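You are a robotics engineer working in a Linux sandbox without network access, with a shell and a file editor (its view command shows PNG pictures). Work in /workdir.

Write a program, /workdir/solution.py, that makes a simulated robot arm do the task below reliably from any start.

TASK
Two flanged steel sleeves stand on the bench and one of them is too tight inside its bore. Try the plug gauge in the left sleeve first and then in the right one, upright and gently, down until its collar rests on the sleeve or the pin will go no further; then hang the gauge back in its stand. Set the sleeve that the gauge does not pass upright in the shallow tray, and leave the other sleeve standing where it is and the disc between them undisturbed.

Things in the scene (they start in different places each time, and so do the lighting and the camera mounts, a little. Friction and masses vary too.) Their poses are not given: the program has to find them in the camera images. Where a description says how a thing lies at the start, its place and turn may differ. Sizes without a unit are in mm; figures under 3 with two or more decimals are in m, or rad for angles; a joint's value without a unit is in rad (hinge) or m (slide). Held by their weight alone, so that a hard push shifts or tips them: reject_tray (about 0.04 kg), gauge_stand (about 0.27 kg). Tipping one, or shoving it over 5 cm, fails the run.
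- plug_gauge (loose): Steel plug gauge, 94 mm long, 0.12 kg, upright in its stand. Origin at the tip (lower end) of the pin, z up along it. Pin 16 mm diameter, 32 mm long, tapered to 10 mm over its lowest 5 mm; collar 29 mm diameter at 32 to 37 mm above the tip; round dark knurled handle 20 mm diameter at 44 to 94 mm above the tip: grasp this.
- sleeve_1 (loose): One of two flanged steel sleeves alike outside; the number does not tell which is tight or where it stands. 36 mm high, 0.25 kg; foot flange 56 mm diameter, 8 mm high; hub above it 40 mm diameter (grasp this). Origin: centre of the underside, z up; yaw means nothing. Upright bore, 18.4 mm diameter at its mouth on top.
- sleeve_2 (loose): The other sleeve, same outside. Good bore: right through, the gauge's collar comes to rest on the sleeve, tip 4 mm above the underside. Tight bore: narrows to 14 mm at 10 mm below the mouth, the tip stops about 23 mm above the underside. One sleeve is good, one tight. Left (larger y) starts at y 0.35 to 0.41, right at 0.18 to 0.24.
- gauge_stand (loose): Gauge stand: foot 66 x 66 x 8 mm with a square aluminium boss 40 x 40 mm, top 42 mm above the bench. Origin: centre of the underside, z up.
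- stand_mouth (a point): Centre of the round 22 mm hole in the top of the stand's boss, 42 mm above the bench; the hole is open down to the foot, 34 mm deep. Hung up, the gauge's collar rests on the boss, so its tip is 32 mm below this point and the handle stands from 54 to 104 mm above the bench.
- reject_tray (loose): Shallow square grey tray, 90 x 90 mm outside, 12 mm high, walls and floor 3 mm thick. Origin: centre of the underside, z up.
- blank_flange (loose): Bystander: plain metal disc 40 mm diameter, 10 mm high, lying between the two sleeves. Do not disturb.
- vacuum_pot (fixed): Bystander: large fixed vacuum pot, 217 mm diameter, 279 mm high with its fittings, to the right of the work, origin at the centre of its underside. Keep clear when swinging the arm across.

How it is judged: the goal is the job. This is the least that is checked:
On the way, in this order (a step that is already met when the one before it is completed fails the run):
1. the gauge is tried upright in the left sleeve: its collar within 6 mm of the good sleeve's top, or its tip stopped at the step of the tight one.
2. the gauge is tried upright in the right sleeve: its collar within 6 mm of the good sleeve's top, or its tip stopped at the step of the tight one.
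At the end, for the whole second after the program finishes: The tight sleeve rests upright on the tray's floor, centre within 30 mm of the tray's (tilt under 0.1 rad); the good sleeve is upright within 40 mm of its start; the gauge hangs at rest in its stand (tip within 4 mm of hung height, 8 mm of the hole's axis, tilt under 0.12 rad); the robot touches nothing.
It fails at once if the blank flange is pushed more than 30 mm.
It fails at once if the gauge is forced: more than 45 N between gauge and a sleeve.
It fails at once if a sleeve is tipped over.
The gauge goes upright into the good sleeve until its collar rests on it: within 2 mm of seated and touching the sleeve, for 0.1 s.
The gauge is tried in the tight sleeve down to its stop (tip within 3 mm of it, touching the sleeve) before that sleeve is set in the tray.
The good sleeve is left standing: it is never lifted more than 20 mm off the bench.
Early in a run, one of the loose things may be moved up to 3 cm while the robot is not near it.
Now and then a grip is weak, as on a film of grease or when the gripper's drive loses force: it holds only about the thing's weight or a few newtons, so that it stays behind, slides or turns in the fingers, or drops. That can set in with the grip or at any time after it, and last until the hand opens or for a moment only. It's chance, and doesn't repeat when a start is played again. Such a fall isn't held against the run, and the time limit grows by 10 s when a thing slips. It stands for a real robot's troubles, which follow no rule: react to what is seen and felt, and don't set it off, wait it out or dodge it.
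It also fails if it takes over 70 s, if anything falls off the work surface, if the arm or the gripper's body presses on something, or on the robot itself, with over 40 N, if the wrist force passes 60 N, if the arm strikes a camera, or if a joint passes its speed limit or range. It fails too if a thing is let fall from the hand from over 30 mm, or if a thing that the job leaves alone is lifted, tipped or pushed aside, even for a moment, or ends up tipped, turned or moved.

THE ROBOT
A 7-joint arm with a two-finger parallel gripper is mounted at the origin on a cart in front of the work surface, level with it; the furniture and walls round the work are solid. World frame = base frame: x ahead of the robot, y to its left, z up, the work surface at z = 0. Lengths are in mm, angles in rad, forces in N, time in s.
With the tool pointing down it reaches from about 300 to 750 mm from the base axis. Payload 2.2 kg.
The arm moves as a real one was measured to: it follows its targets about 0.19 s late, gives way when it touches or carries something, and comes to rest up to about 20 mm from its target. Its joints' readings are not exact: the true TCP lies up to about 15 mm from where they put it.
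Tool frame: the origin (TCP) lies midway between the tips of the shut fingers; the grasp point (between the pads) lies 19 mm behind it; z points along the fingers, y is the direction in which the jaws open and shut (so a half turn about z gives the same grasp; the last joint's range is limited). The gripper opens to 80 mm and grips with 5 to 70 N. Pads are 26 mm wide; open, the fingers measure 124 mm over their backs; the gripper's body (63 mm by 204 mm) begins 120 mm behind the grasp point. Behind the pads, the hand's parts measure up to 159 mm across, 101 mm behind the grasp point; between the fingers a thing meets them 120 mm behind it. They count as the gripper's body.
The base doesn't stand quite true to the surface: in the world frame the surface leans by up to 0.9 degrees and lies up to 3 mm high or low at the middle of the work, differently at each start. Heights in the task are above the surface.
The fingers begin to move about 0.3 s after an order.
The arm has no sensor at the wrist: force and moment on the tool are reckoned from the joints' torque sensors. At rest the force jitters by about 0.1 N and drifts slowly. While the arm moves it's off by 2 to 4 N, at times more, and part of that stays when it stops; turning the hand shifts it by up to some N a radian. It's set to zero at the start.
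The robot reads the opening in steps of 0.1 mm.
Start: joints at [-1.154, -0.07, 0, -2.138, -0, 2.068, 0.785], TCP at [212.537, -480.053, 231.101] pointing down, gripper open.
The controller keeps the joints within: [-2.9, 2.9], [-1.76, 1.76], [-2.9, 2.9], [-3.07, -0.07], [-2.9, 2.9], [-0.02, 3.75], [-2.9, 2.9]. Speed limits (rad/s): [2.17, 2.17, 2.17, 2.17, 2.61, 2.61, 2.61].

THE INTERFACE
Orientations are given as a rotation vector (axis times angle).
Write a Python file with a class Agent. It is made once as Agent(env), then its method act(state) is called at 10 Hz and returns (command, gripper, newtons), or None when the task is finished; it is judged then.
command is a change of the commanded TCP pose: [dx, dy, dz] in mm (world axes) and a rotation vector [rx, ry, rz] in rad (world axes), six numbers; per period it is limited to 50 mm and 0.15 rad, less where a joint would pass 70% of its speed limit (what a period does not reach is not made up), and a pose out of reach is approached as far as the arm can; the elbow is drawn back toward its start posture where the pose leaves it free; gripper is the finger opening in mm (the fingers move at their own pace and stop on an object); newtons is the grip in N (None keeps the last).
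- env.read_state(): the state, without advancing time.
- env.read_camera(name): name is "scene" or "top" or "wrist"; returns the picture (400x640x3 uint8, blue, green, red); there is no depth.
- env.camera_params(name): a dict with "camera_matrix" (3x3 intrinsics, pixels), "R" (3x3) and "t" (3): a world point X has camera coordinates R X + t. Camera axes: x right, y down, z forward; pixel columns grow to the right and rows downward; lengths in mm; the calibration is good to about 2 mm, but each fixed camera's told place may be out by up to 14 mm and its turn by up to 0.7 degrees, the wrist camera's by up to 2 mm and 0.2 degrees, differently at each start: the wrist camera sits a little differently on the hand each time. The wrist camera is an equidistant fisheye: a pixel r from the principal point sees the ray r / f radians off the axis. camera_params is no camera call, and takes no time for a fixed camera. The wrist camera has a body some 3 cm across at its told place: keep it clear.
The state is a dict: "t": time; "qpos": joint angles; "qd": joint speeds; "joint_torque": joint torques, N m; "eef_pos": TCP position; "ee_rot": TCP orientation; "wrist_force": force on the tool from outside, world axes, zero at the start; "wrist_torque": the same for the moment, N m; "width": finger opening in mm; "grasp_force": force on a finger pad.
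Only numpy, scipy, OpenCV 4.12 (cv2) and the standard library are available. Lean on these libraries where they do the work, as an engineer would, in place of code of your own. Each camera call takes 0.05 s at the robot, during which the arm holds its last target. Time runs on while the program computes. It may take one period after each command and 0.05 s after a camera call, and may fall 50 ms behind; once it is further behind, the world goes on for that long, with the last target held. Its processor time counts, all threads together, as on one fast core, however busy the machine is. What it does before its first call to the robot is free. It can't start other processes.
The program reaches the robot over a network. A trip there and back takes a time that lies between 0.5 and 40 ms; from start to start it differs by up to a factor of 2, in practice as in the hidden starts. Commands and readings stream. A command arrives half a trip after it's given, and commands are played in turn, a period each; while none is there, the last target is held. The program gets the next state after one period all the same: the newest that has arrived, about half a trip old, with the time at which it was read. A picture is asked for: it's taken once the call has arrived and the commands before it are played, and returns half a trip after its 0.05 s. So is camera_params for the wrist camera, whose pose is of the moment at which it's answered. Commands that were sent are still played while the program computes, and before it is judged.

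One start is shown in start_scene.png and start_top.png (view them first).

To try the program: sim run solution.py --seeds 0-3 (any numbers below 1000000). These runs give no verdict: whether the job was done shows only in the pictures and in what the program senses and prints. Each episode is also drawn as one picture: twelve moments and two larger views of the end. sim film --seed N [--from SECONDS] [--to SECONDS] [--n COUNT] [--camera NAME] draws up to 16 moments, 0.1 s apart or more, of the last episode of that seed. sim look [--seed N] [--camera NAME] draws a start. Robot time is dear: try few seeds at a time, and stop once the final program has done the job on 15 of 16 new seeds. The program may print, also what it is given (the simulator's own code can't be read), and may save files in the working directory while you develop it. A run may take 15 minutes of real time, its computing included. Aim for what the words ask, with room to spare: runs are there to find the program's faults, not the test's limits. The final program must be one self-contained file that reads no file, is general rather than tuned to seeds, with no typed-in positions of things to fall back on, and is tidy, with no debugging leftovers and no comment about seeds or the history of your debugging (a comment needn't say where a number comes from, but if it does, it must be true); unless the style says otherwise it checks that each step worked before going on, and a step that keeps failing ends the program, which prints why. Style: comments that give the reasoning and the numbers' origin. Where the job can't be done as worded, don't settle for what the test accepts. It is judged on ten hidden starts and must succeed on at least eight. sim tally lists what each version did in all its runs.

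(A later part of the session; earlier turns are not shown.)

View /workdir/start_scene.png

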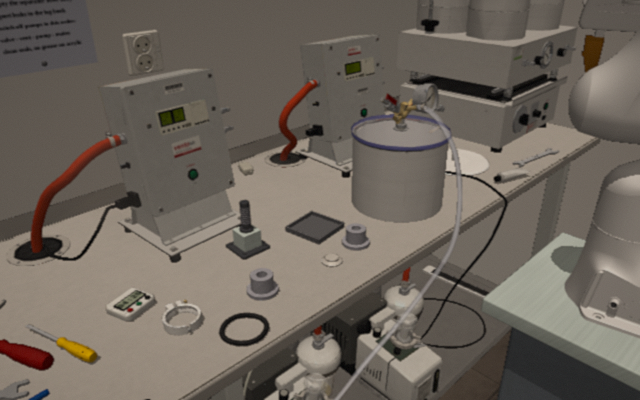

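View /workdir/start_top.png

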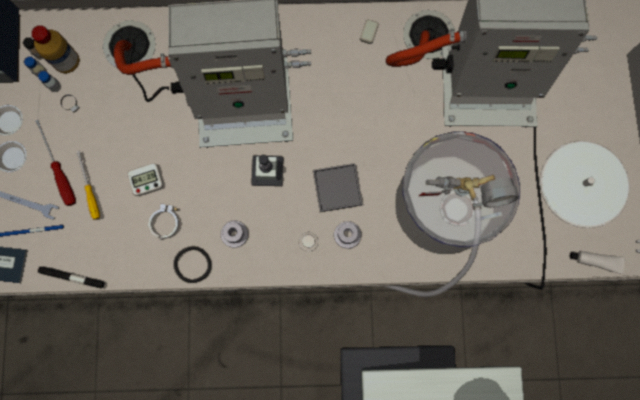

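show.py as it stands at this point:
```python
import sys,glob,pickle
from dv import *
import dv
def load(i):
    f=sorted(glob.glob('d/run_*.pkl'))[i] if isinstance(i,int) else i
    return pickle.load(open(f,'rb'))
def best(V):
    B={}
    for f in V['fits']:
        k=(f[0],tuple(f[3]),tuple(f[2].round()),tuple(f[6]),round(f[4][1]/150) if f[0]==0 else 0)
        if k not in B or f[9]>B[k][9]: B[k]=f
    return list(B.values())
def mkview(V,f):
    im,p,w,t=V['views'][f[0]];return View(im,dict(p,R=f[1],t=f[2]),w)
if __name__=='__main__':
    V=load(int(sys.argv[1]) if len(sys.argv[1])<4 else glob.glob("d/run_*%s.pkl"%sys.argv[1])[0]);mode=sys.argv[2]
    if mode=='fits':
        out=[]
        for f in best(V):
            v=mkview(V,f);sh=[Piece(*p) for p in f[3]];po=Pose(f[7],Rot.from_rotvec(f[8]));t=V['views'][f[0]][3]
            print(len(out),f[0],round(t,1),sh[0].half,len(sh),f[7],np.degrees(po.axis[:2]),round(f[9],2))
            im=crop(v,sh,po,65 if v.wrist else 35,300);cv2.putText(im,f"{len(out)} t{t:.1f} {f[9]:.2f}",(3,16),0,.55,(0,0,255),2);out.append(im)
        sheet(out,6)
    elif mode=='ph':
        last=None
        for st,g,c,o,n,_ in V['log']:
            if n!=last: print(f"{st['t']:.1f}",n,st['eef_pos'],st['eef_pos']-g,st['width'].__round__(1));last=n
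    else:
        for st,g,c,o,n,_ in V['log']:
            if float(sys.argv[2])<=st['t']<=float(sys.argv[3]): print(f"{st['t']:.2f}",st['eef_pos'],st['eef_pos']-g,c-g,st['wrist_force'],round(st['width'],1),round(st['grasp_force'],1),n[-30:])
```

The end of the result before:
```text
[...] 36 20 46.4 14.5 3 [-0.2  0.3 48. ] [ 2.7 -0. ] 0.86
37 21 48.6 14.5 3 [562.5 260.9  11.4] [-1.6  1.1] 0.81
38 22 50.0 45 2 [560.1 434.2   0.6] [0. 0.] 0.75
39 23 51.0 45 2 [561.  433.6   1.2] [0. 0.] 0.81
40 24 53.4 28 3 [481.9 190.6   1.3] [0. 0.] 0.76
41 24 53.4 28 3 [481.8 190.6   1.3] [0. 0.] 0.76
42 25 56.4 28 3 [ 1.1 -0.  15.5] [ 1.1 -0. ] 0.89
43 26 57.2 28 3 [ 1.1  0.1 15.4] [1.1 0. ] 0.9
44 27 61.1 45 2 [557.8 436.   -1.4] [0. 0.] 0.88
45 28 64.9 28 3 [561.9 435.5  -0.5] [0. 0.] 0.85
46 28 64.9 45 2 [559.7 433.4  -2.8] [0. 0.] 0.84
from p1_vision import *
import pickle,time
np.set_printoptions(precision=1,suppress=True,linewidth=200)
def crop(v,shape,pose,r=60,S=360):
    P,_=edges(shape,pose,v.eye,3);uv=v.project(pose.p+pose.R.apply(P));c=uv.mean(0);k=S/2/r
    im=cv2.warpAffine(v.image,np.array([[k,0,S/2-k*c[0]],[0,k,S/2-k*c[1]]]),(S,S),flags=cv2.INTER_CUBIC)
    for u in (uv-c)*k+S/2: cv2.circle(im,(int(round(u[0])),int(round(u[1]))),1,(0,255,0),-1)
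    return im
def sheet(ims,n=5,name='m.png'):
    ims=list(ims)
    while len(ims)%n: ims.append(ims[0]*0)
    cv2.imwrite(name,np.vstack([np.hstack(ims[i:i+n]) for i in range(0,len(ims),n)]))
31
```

```bash
cd /workdir && cat > t109.py <<'E'
from show import *
V=load(-1)
out=[]
for i in (3,4,5,7,8,11,12,13):
    fs=[f for f in best(V) if f[0]==i and len(f[3])==3 and f[3][0][1]==14.5]
    f=fs[-1];v=mkview(V,f);sh=GAUGE_HEAD
    po0=Pose(np.array([0,.3,48.]),Rot.from_rotvec([f2 for f2 in best(V) if f2[0]==3][0][8]))
    P,_=edges(sh,po0,v.eye,3);c=v.project(po0.p+po0.R.apply(P)).mean(0);k=5;S=400
    im=cv2.warpAffine(v.image,np.array([[k,0,S/2-k*c[0]],[0,k,S/2-k*c[1]]]),(S,S),flags=cv2.INTER_CUBIC)
    im=np.clip(im*1.6,0,255).astype(np.uint8)
    t=v.texture(sh,po0)
    if i in(3,7,11):t0=t
    print(i,v.fit(sh,po0,(0.03,.3,3,0,0,0))[1],t@t0)
    out.append(im)
sheet(out,4)
E
python3 t109.py
```

View /workdir/m.png

```text
3 0.8681794767085403 0.99999994
4 0.46534215434243337 0.6745003
5 0.8143173312603253 0.7725891
7 0.8726593409784079 1.0
8 0.4950496143255255 0.65765506
11 0.883613750313172 0.99999994
12 0.5021245845582798 0.65919036
13 0.8782016565147593 0.9614882
```

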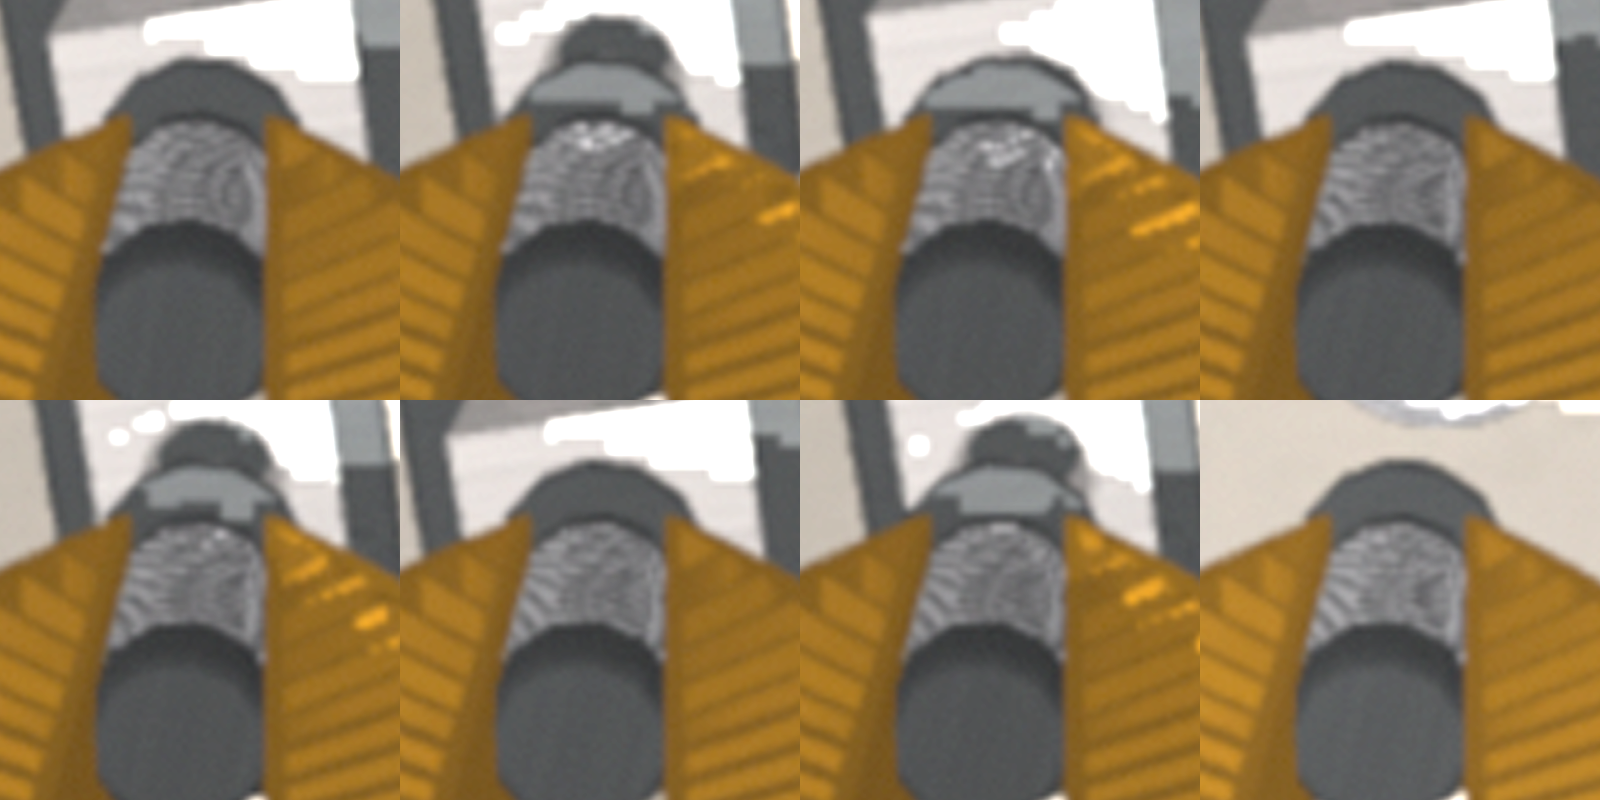

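```bash
cd /workdir && cat > ttex.py <<'E'
from show import *
rows=[]
for fn in sorted(glob.glob('d/run_*.pkl')):
    V=load(fn)
    # in-hand fits: camera close to the frame origin
    by={}
    for f in V['fits']:
        if abs(f[4][0])<40 and abs(f[4][1])<40: by.setdefault(f[0],[]).append(f)
    prev=None
    for i,fs in sorted(by.items()):
        sh=tuple(Piece(*p) for p in fs[0][3]);v=mkview(V,fs[0]);t=V['views'][i][3]
        chk=tuple(fs[0][6])==(0.03,0.3,3,0,0,0)
        if chk and prev is not None and prev[1]==sh:
            po=Pose(fs[0][4],Rot.from_rotvec(fs[0][5]))
            a=v.texture(sh,po)@prev[0].texture(sh,po); b=v.texture(sh[-2:],po)@prev[0].texture(sh[-2:],po)
            bf=max(fs,key=lambda f:f[9])
            rows.append((b,a,fs[0][9],bf[9],np.linalg.norm(bf[7]-po.p),fn[-10:-4],i,prev[2],t,len(sh),sh[0].half))
        prev=(v,sh,i)
rows.sort()
pickle.dump(rows,open('rows.pk','wb'))
print(len(rows))
for r in rows[:70]: print('part %.2f whole %.2f score %.2f best %.2f shift %4.1f'%r[:5],r[5:])
E
python3 ttex.py
```

```text
208
part -0.14 whole -0.01 score 0.58 best 0.58 shift  0.8 ('198841', 8, 7, 15.9167, 3, 14.5)
part 0.22 whole 0.26 score 0.53 best 0.59 shift  6.8 ('198841', 7, 6, 14.7583, 3, 14.5)
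part 0.24 whole 0.26 score 0.54 best 0.79 shift 26.7 ('206080', 7, 6, 14.8, 3, 14.5)
part 0.60 whole 0.63 score 0.43 best 0.69 shift  6.1 ('210750', 12, 11, 28.9333, 3, 14.5)
part 0.64 whole 0.53 score 0.08 best 0.80 shift 17.6 ('229730', 9, 8, 19.6667, 3, 14.5)
part 0.67 whole 0.73 score 0.88 best 0.88 shift  0.1 ('214460', 26, 25, 59.1833, 3, 28)
part 0.69 whole 0.76 score 0.82 best 0.82 shift  0.0 ('206080', 10, 9, 23.45, 3, 14.5)
part 0.75 whole 0.74 score 0.88 best 0.88 shift  0.1 ('192319', 9, 8, 17.0917, 3, 14.5)
part 0.75 whole 0.70 score 0.77 best 0.77 shift  0.2 ('192322', 10, 9, 21.5833, 3, 14.5)
part 0.75 whole 0.64 score 0.23 best 0.77 shift 17.7 ('229730', 5, 4, 11.525, 3, 14.5)
part 0.78 whole 0.81 score 0.45 best 0.56 shift 31.9 ('197795', 13, 12, 27.6, 3, 14.5)
part 0.80 whole 0.82 score 0.60 best 0.60 shift  0.8 ('198841', 11, 10, 22.1083, 3, 14.5)
part 0.81 whole 0.72 score 0.79 best 0.79 shift  0.1 ('229730', 19, 18, 41.7583, 3, 14.5)
part 0.81 whole 0.84 score 0.40 best 0.50 shift 20.0 ('197795', 12, 11, 25.5417, 3, 14.5)
part 0.81 whole 0.73 score 0.85 best 0.85 shift  0.1 ('192322', 11, 10, 23.8417, 3, 14.5)
part 0.82 whole 0.80 score 0.82 best 0.82 shift  0.2 ('192322', 9, 8, 20.5167, 3, 14.5)
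part 0.82 whole 0.68 score 0.69 best 0.69 shift  0.2 ('192319', 5, 4, 10.4583, 3, 14.5)
part 0.83 whole 0.79 score 0.71 best 0.71 shift  0.6 ('210750', 22, 21, 55.1333, 3, 14.5)
part 0.83 whole 0.70 score 0.87 best 0.87 shift  0.1 ('192319', 6, 5, 11.8167, 3, 14.5)
part 0.84 whole 0.57 score 0.30 best 0.49 shift 27.4 ('197795', 17, 16, 34.95, 3, 14.5)
part 0.84 whole 0.88 score 0.58 best 0.58 shift  0.1 ('197795', 11, 10, 23.1833, 3, 14.5)
part 0.86 whole 0.88 score 0.89 best 0.89 shift  1.2 ('220123', 19, 18, 41.775, 3, 28)
part 0.86 whole 0.68 score 0.35 best 0.52 shift 14.5 ('197795', 14, 13, 29.0667, 3, 14.5)
part 0.86 whole 0.81 score 0.87 best 0.87 shift  0.2 ('229730', 17, 16, 38.5333, 3, 14.5)
part 0.87 whole 0.83 score 0.85 best 0.85 shift  0.1 ('229730', 16, 15, 34.675, 3, 14.5)
part 0.87 whole 0.88 score 0.83 best 0.83 shift  0.2 ('203667', 12, 11, 26.075, 3, 14.5)
part 0.87 whole 0.89 score 0.85 best 0.85 shift  0.1 ('192319', 7, 6, 14.575, 3, 14.5)
part 0.87 whole 0.87 score 0.49 best 0.58 shift 23.8 ('197795', 19, 18, 40.0333, 3, 14.5)
part 0.88 whole 0.86 score 0.87 best 0.87 shift  0.0 ('192319', 13, 12, 27.75, 3, 14.5)
part 0.88 whole 0.85 score 0.73 best 0.73 shift  0.6 ('210750', 17, 16, 41.6167, 3, 14.5)
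part 0.88 whole 0.87 score 0.84 best 0.84 shift  0.1 ('192332', 13, 12, 26.475, 3, 14.5)
part 0.89 whole 0.74 score 0.83 best 0.83 shift  0.0 ('192322', 8, 7, 17.05, 3, 14.5)
part 0.89 whole 0.84 score 0.86 best 0.86 shift  0.0 ('229730', 20, 19, 46.425, 3, 14.5)
part 0.89 whole 0.89 score 0.78 best 0.78 shift  0.2 ('192319', 12, 11, 23.6833, 3, 14.5)
part 0.89 whole 0.90 score 0.84 best 0.84 shift  0.1 ('192332', 6, 5, 14.4417, 3, 14.5)
part 0.90 whole 0.89 score 0.83 best 0.83 shift  0.1 ('193840', 11, 10, 25.2583, 3, 14.5)
part 0.90 whole 0.90 score 0.84 best 0.84 shift  0.4 ('203667', 10, 9, 22.55, 3, 14.5)
part 0.90 whole 0.90 score 0.83 best 0.83 shift  0.5 ('210750', 18, 17, 45.0833, 3, 14.5)
part 0.90 whole 0.89 score 0.83 best 0.83 shift  0.1 ('193675', 12, 11, 26.0167, 3, 14.5)
part 0.90 whole 0.88 score 0.46 best 0.57 shift 17.9 ('197795', 9, 8, 19.65, 3, 14.5)
part 0.90 whole 0.90 score 0.86 best 0.86 shift  0.0 ('192332', 10, 9, 20.2833, 3, 14.5)
part 0.90 whole 0.86 score 0.76 best 0.76 shift  0.2 ('229730', 18, 17, 39.3917, 3, 14.5)
part 0.90 whole 0.86 score 0.74 best 0.74 shift  0.5 ('203667', 9, 8, 18.6833, 3, 14.5)
part 0.91 whole 0.89 score 0.82 best 0.82 shift  0.2 ('210750', 13, 12, 31.9583, 3, 14.5)
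part 0.91 whole 0.92 score 0.74 best 0.74 shift  0.5 ('220123', 9, 8, 21.5083, 3, 14.5)
part 0.91 whole 0.90 score 0.84 best 0.84 shift  0.1 ('192319', 11, 10, 21.8167, 3, 14.5)
part 0.91 whole 0.83 score 0.84 best 0.84 shift  0.1 ('229730', 15, 14, 32.3167, 3, 14.5)
part 0.91 whole 0.87 score 0.85 best 0.85 shift  0.2 ('229730', 14, 13, 31.25, 3, 14.5)
part 0.91 whole 0.91 score 0.54 best 0.56 shift 20.1 ('197795', 10, 9, 21.9167, 3, 14.5)
part 0.91 whole 0.92 score 0.86 best 0.86 shift  0.1 ('192319', 10, 9, 20.75, 3, 14.5)
part 0.91 whole 0.87 score 0.43 best 0.55 shift 27.4 ('197795', 16, 15, 33.2917, 3, 14.5)
part 0.91 whole 0.90 score 0.78 best 0.78 shift  0.1 ('193989', 10, 9, 22.6, 3, 14.5)
part 0.91 whole 0.90 score 0.90 best 0.90 shift  0.1 ('229730', 26, 25, 57.1917, 3, 28)
part 0.91 whole 0.93 score 0.77 best 0.77 shift  0.4 ('210750', 21, 20, 52.8667, 3, 14.5)
part 0.92 whole 0.92 score 0.80 best 0.80 shift  0.0 ('192332', 7, 6, 15.5083, 3, 14.5)
part 0.92 whole 0.90 score 0.82 best 0.82 shift  0.1 ('193989', 7, 6, 15.9167, 3, 14.5)
part 0.92 whole 0.91 score 0.85 best 0.85 shift  0.1 ('220123', 10, 9, 22.975, 3, 14.5)
part 0.92 whole 0.94 score 0.57 best 0.57 shift  0.2 ('198841', 9, 8, 16.4833, 3, 14.5)
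part 0.92 whole 0.91 score 0.87 best 0.87 shift  0.0 ('216294', 12, 11, 28.4083, 3, 14.5)
part 0.92 whole 0.94 score 0.86 best 0.86 shift  0.1 ('210750', 9, 8, 21.2333, 3, 14.5)
part 0.92 whole 0.93 score 0.82 best 0.82 shift  0.3 ('193675', 9, 8, 19.725, 3, 14.5)
part 0.92 whole 0.91 score 0.75 best 0.75 shift  0.1 ('192332', 11, 10, 21.1417, 3, 14.5)
part 0.93 whole 0.86 score 0.35 best 0.45 shift 27.6 ('197795', 15, 14, 30.5333, 3, 14.5)
part 0.93 whole 0.94 score 0.83 best 0.83 shift  0.3 ('206080', 14, 13, 32.4, 3, 14.5)
part 0.93 whole 0.93 score 0.78 best 0.78 shift  0.7 ('216294', 11, 10, 27.0417, 3, 14.5)
part 0.93 whole 0.92 score 0.73 best 0.73 shift  0.5 ('203667', 11, 10, 23.7167, 3, 14.5)
part 0.93 whole 0.67 score 0.49 best 0.66 shift 27.7 ('229730', 4, 3, 9.95, 3, 14.5)
part 0.93 whole 0.87 score 0.75 best 0.75 shift  0.1 ('203667', 5, 4, 11.5333, 3, 14.5)
part 0.93 whole 0.92 score 0.48 best 0.52 shift 19.3 ('197795', 18, 17, 36.8167, 3, 14.5)
part 0.94 whole 0.92 score 0.75 best 0.75 shift  0.0 ('193989', 11, 10, 23.7667, 3, 14.5)
```

```bash
cd /workdir && python3 - <<'E'
import cv2,numpy as np
for name,seeds in (('e1',range(100,104)),('e2',range(104,108)),('e3',[108,110,111,112]),('e4',[113,114,115])):
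    rows=[]
    for s in seeds:
        im=cv2.imread(f'pics/film_{39 if s<108 else 47}_{s}.png')
        r=np.hstack([im[675:],cv2.resize(im[450:675,900:1200],(600,450),interpolation=cv2.INTER_CUBIC)])
        cv2.putText(r,str(s),(10,50),0,1.2,(0,0,255),3);rows.append(r)
    cv2.imwrite(name+'.png',np.vstack(rows))
E
```

View /workdir/e1.png

View /workdir/e2.png

View /workdir/e3.png

View /workdir/e4.png

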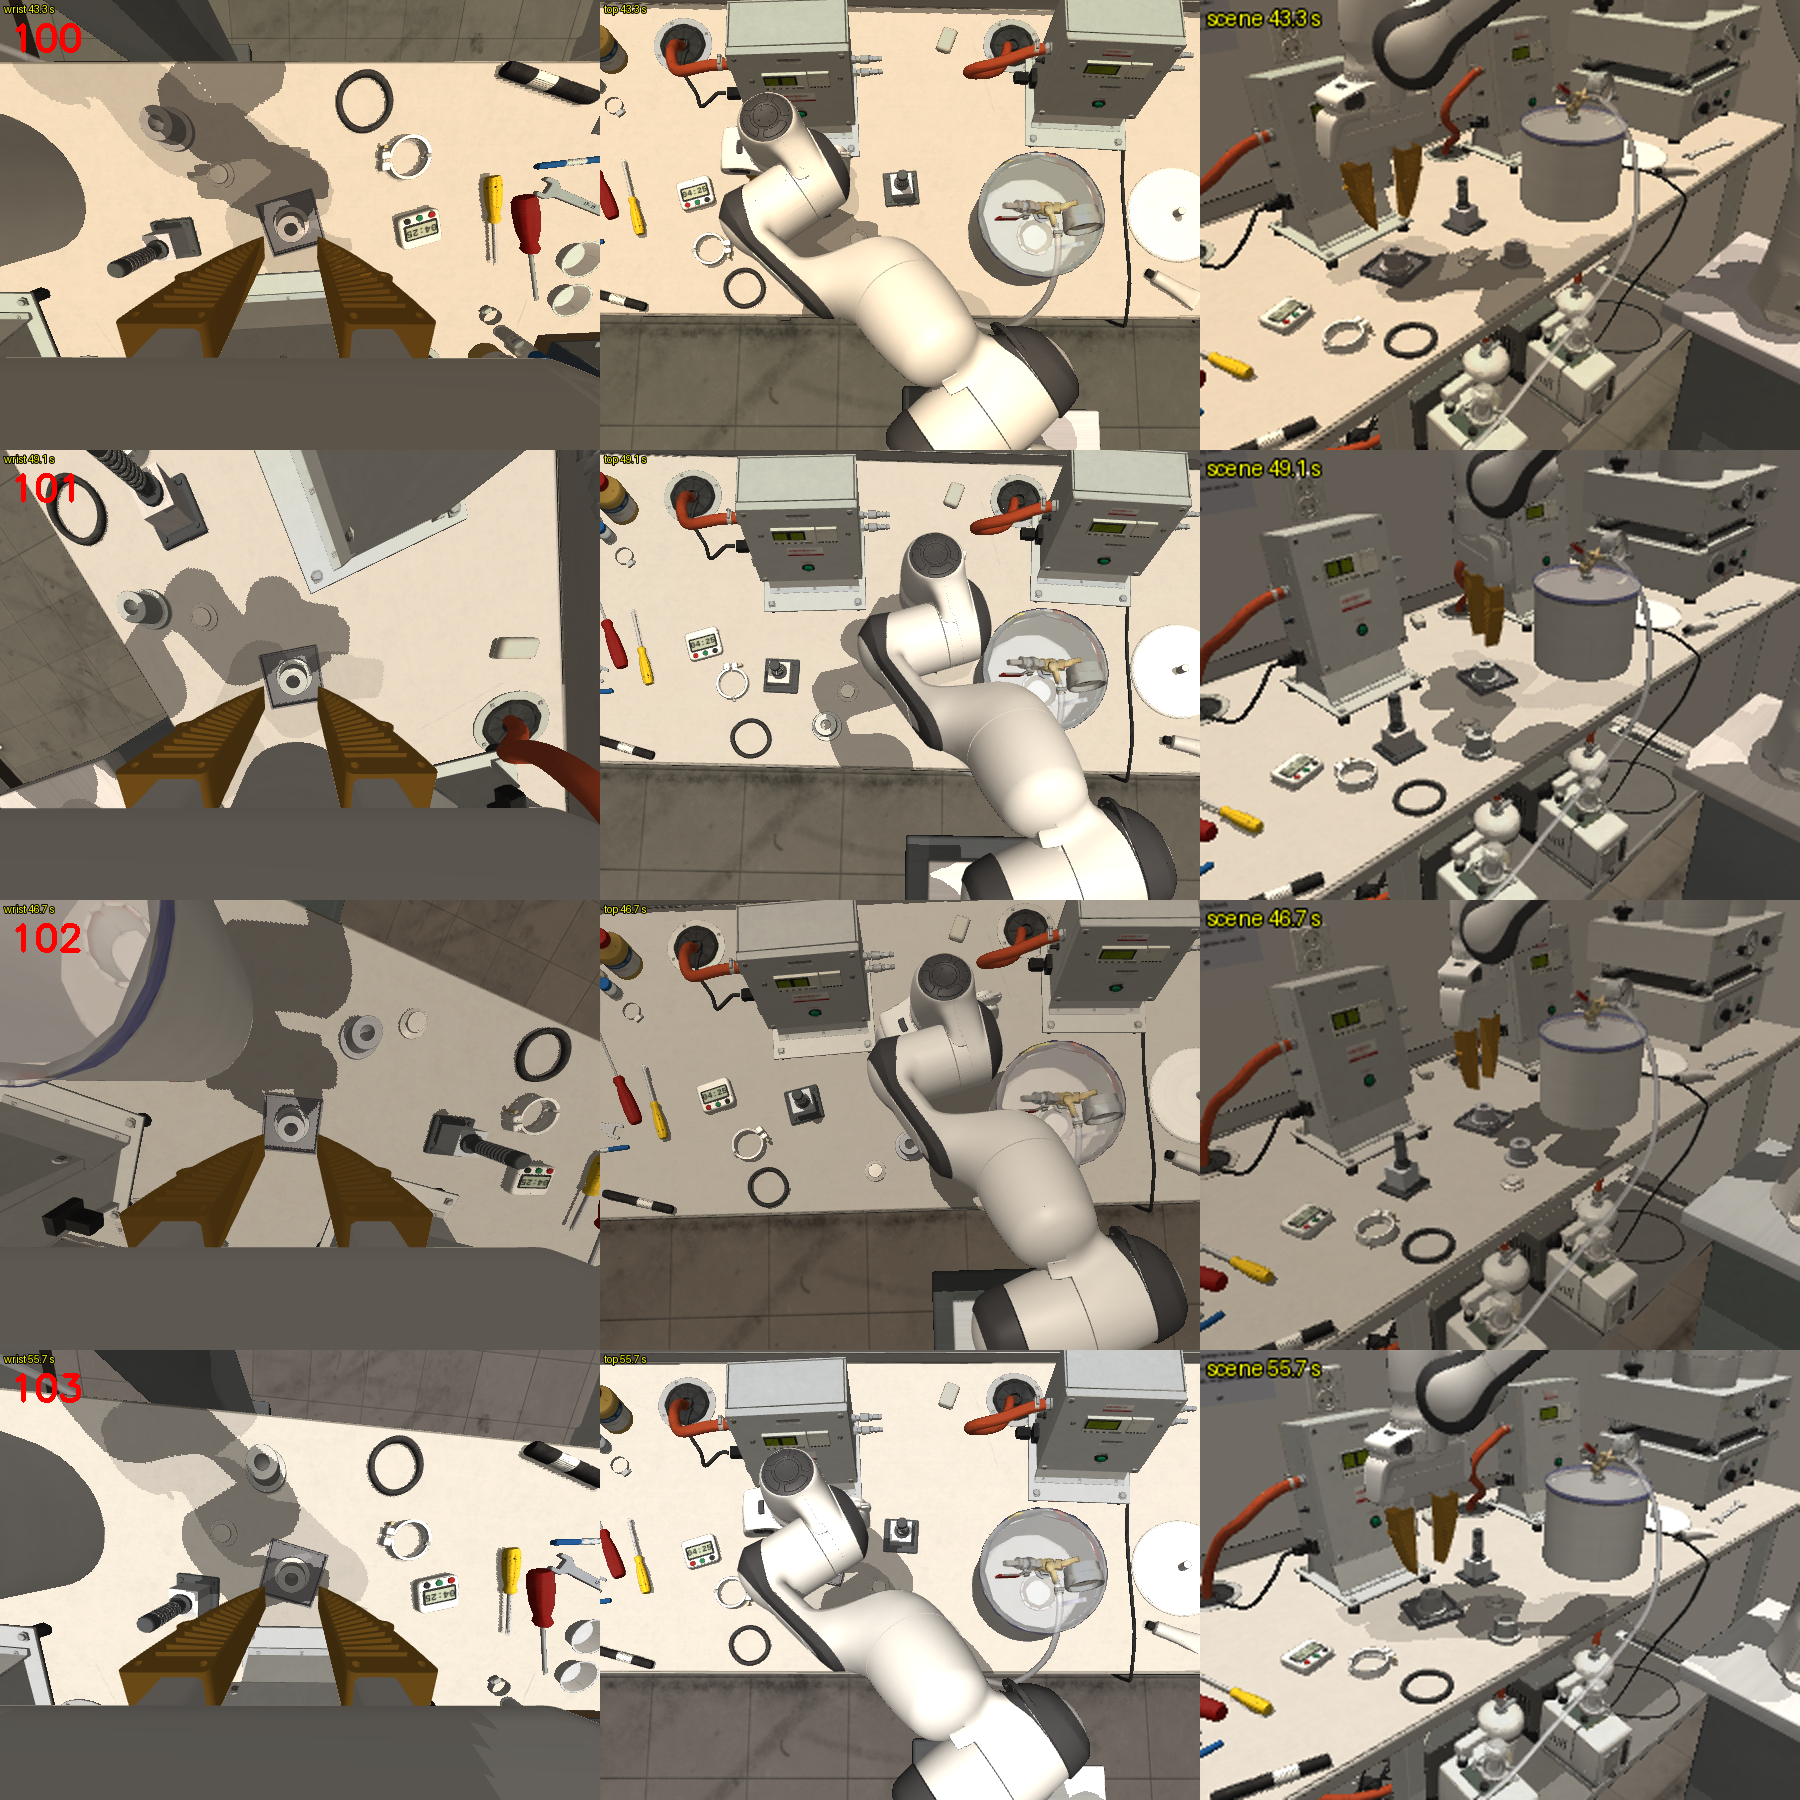

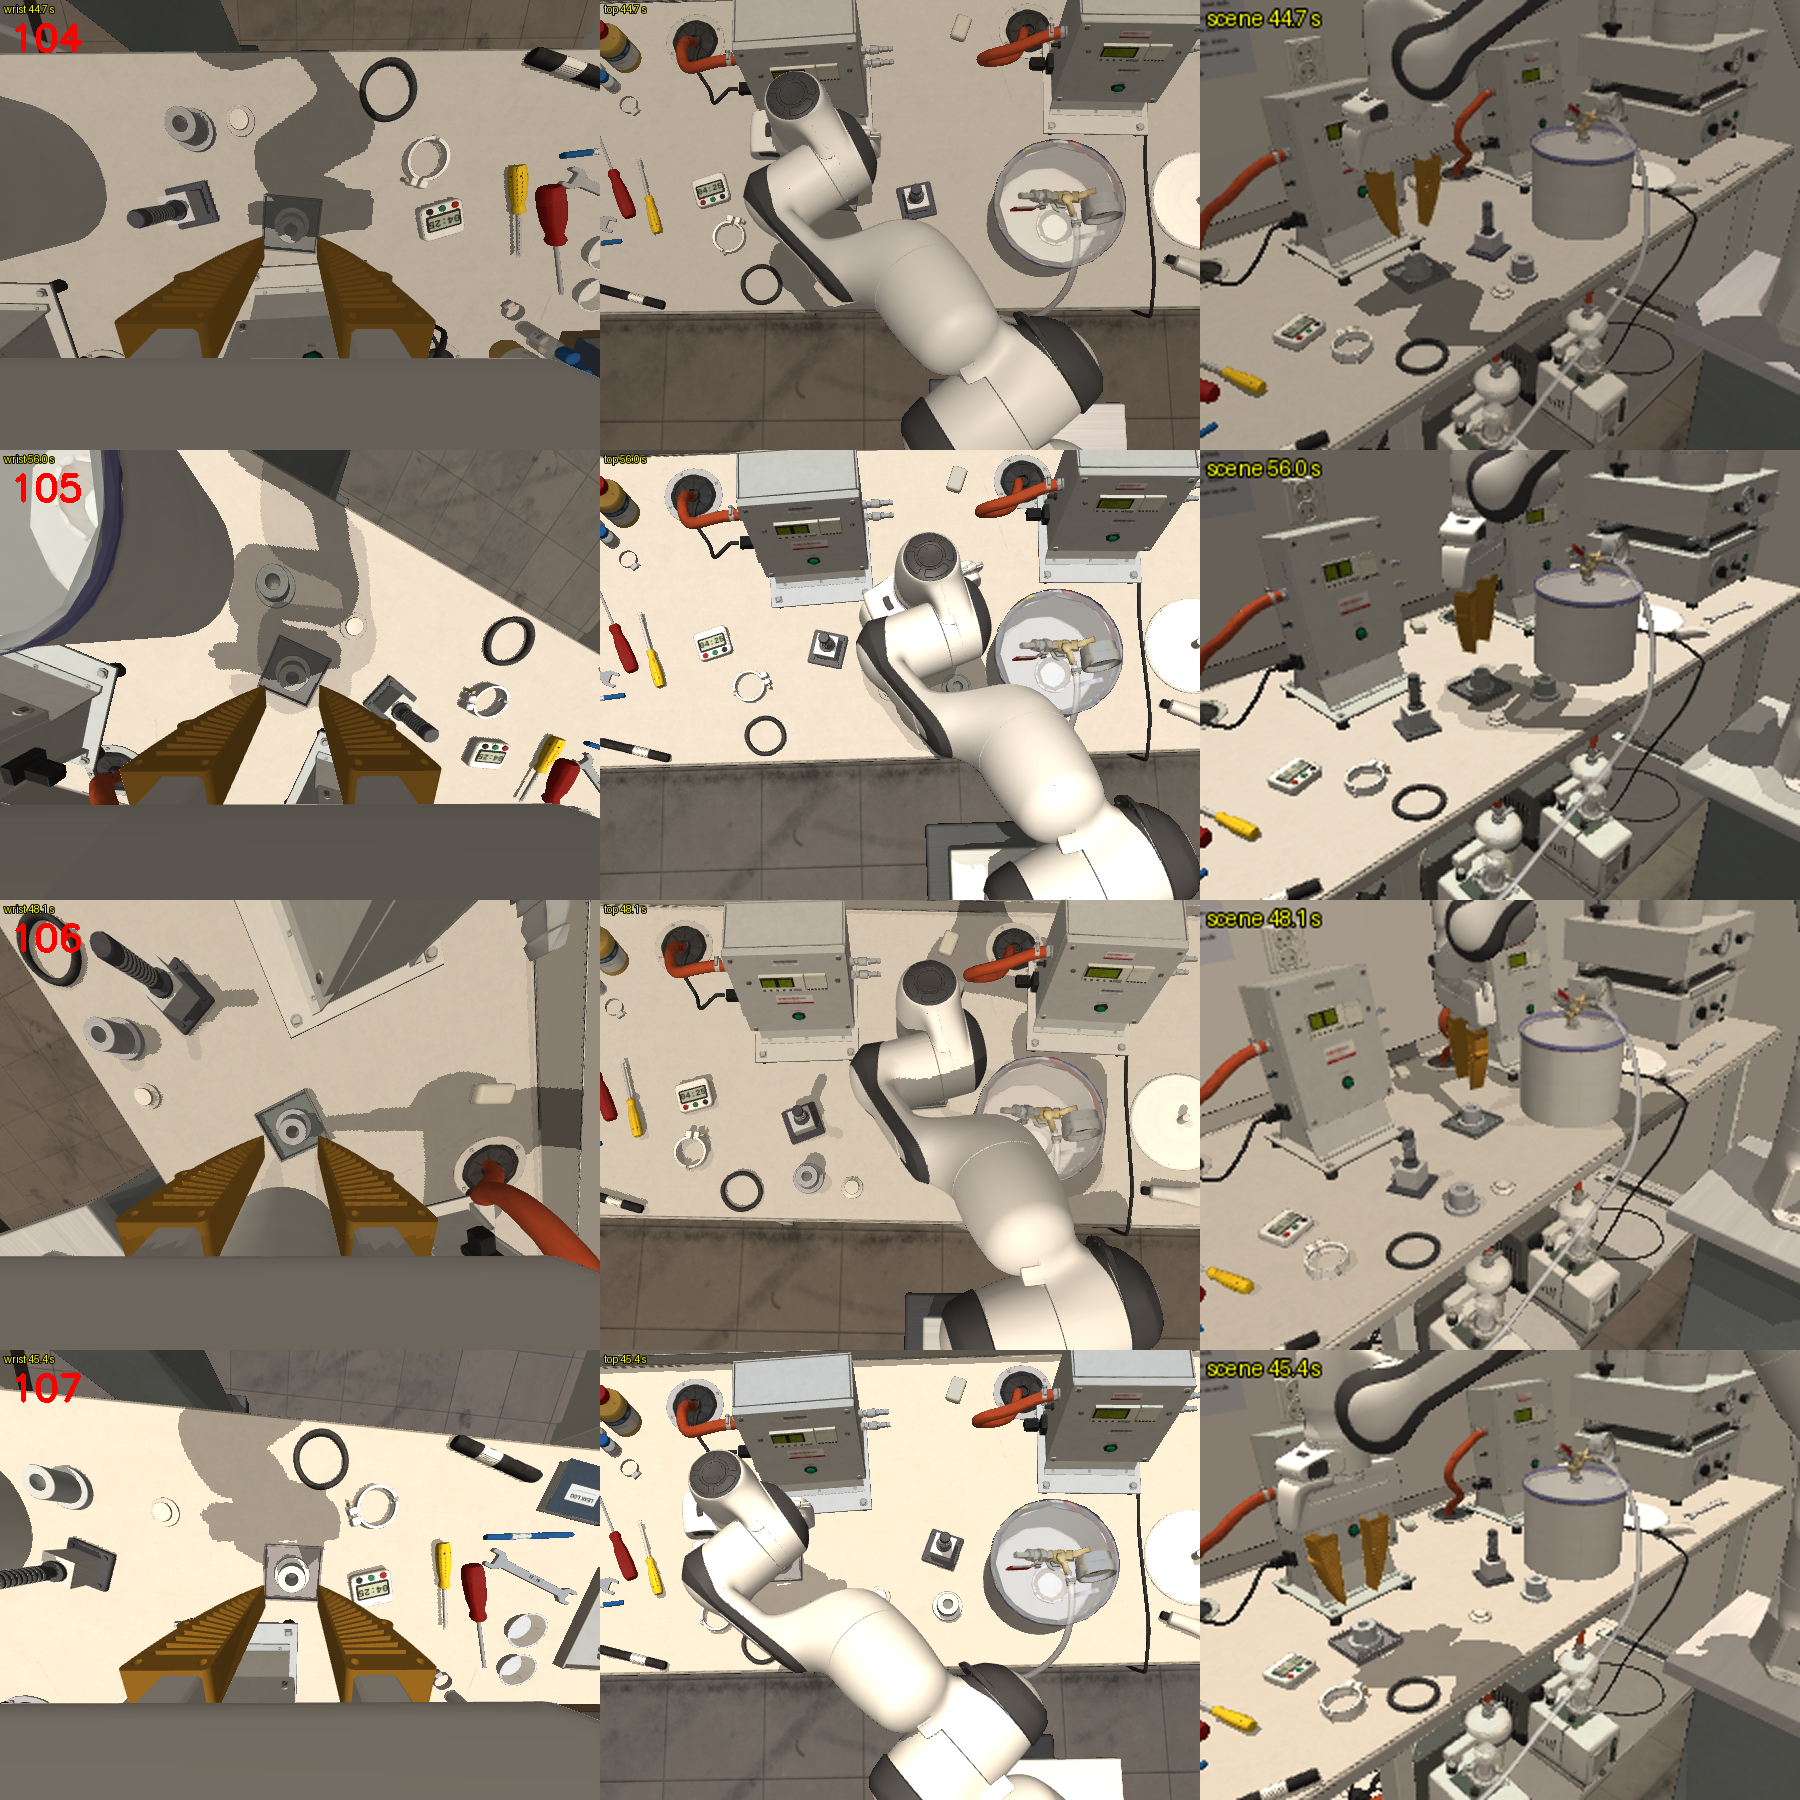

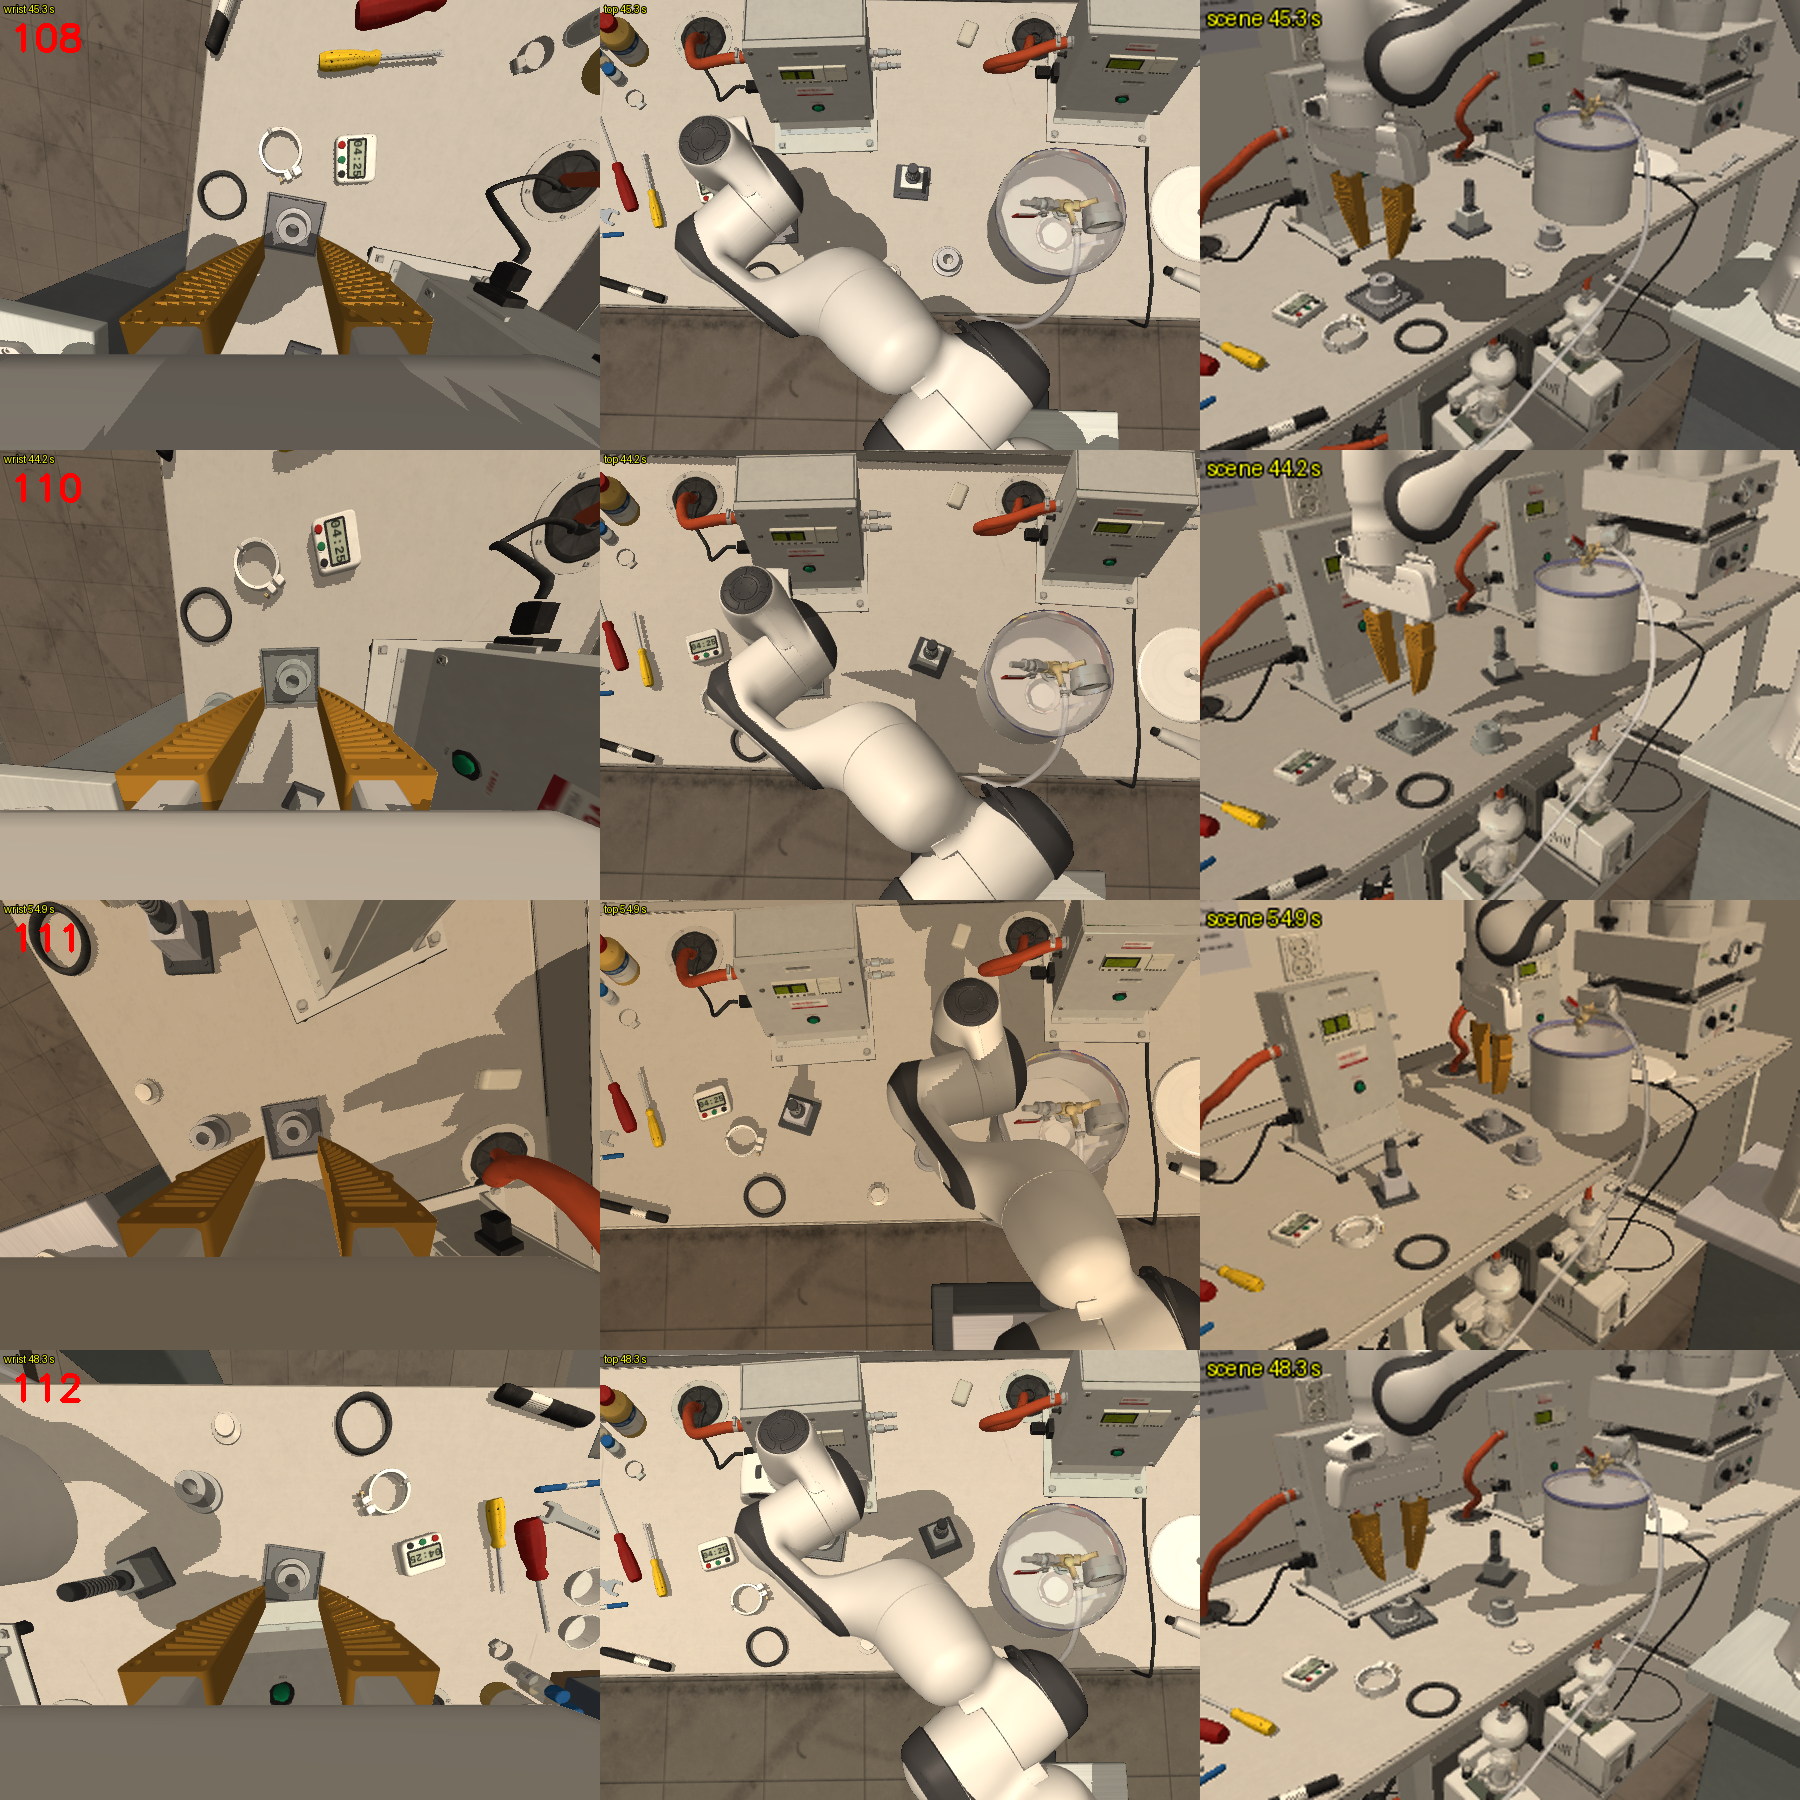

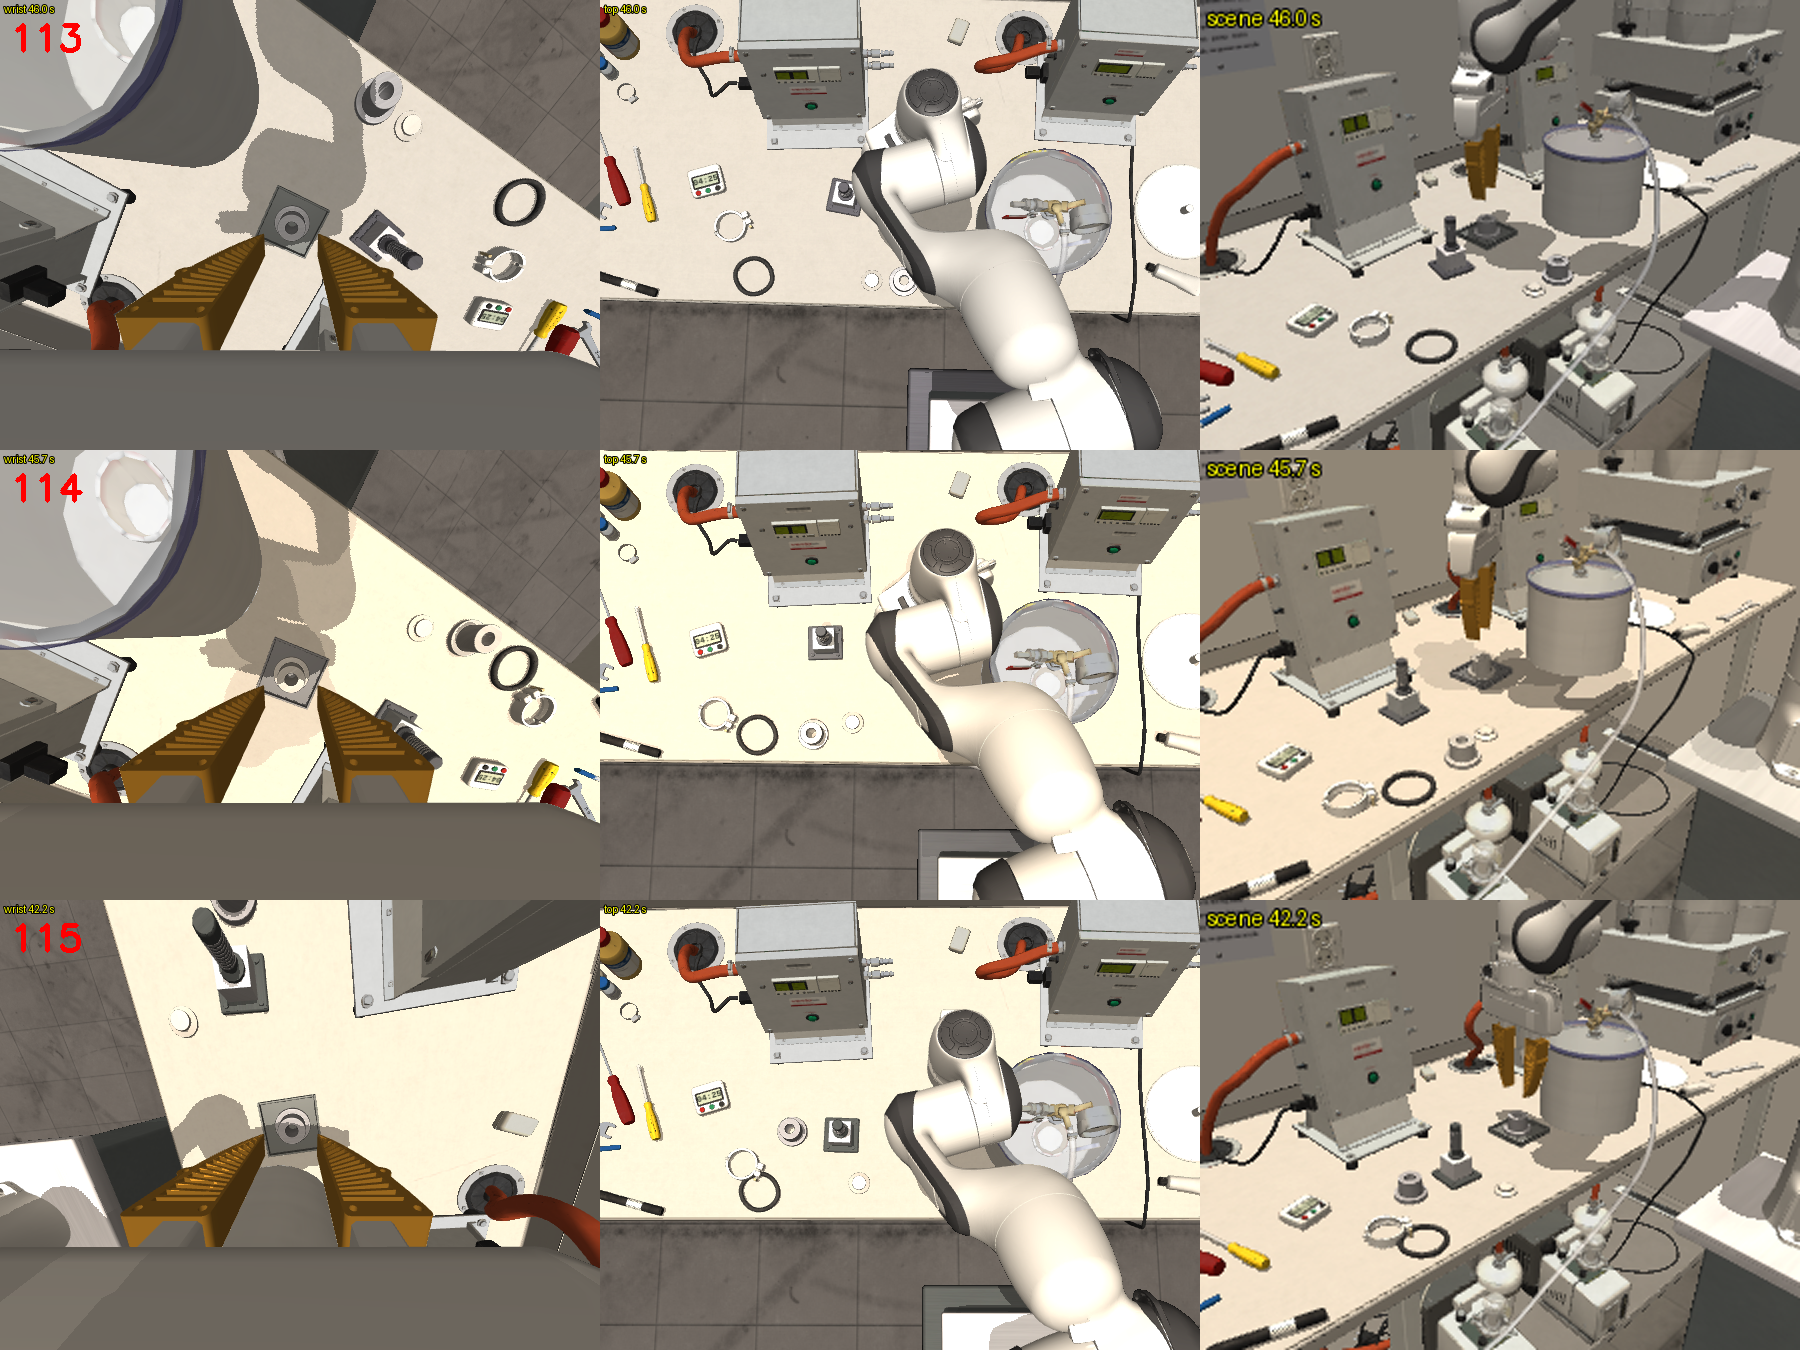

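```bash
cd /workdir && sim tally | tail -3; grep -nE "^(import|from) |open\(|seed|pickle" solution.py; grep -n "def texture" -A3 solution.py
```

```text
version 16, dev_weak.py: 1 runs, on seeds 6; peak wrist force 6 N, highest fall 0 mm, largest shift of a thing to be left alone 2 mm
version 17, solution.py as it stands: 16 runs, on seeds 100-115; peak wrist force 7 N, highest fall 8 mm, largest shift of a thing to be left alone 4 mm
version 18, dev.py: 1 runs, on seeds 109; peak wrist force 6 N, highest fall 5 mm, largest shift of a thing to be left alone 2 mm
8:from collections import namedtuple
9:from contextlib import suppress
10:from copy import copy
12:import cv2
13:import numpy as np
14:from scipy.spatial.transform import Rotation as Rot
289:    def texture(self, shape, pose):
290-        """The picture's fine detail over the shape's outline, as a vector of length 1."""
291-        points, _ = edges(shape, pose, self.eye)
292-        mask = np.zeros(self.free.shape, np.uint8)
```

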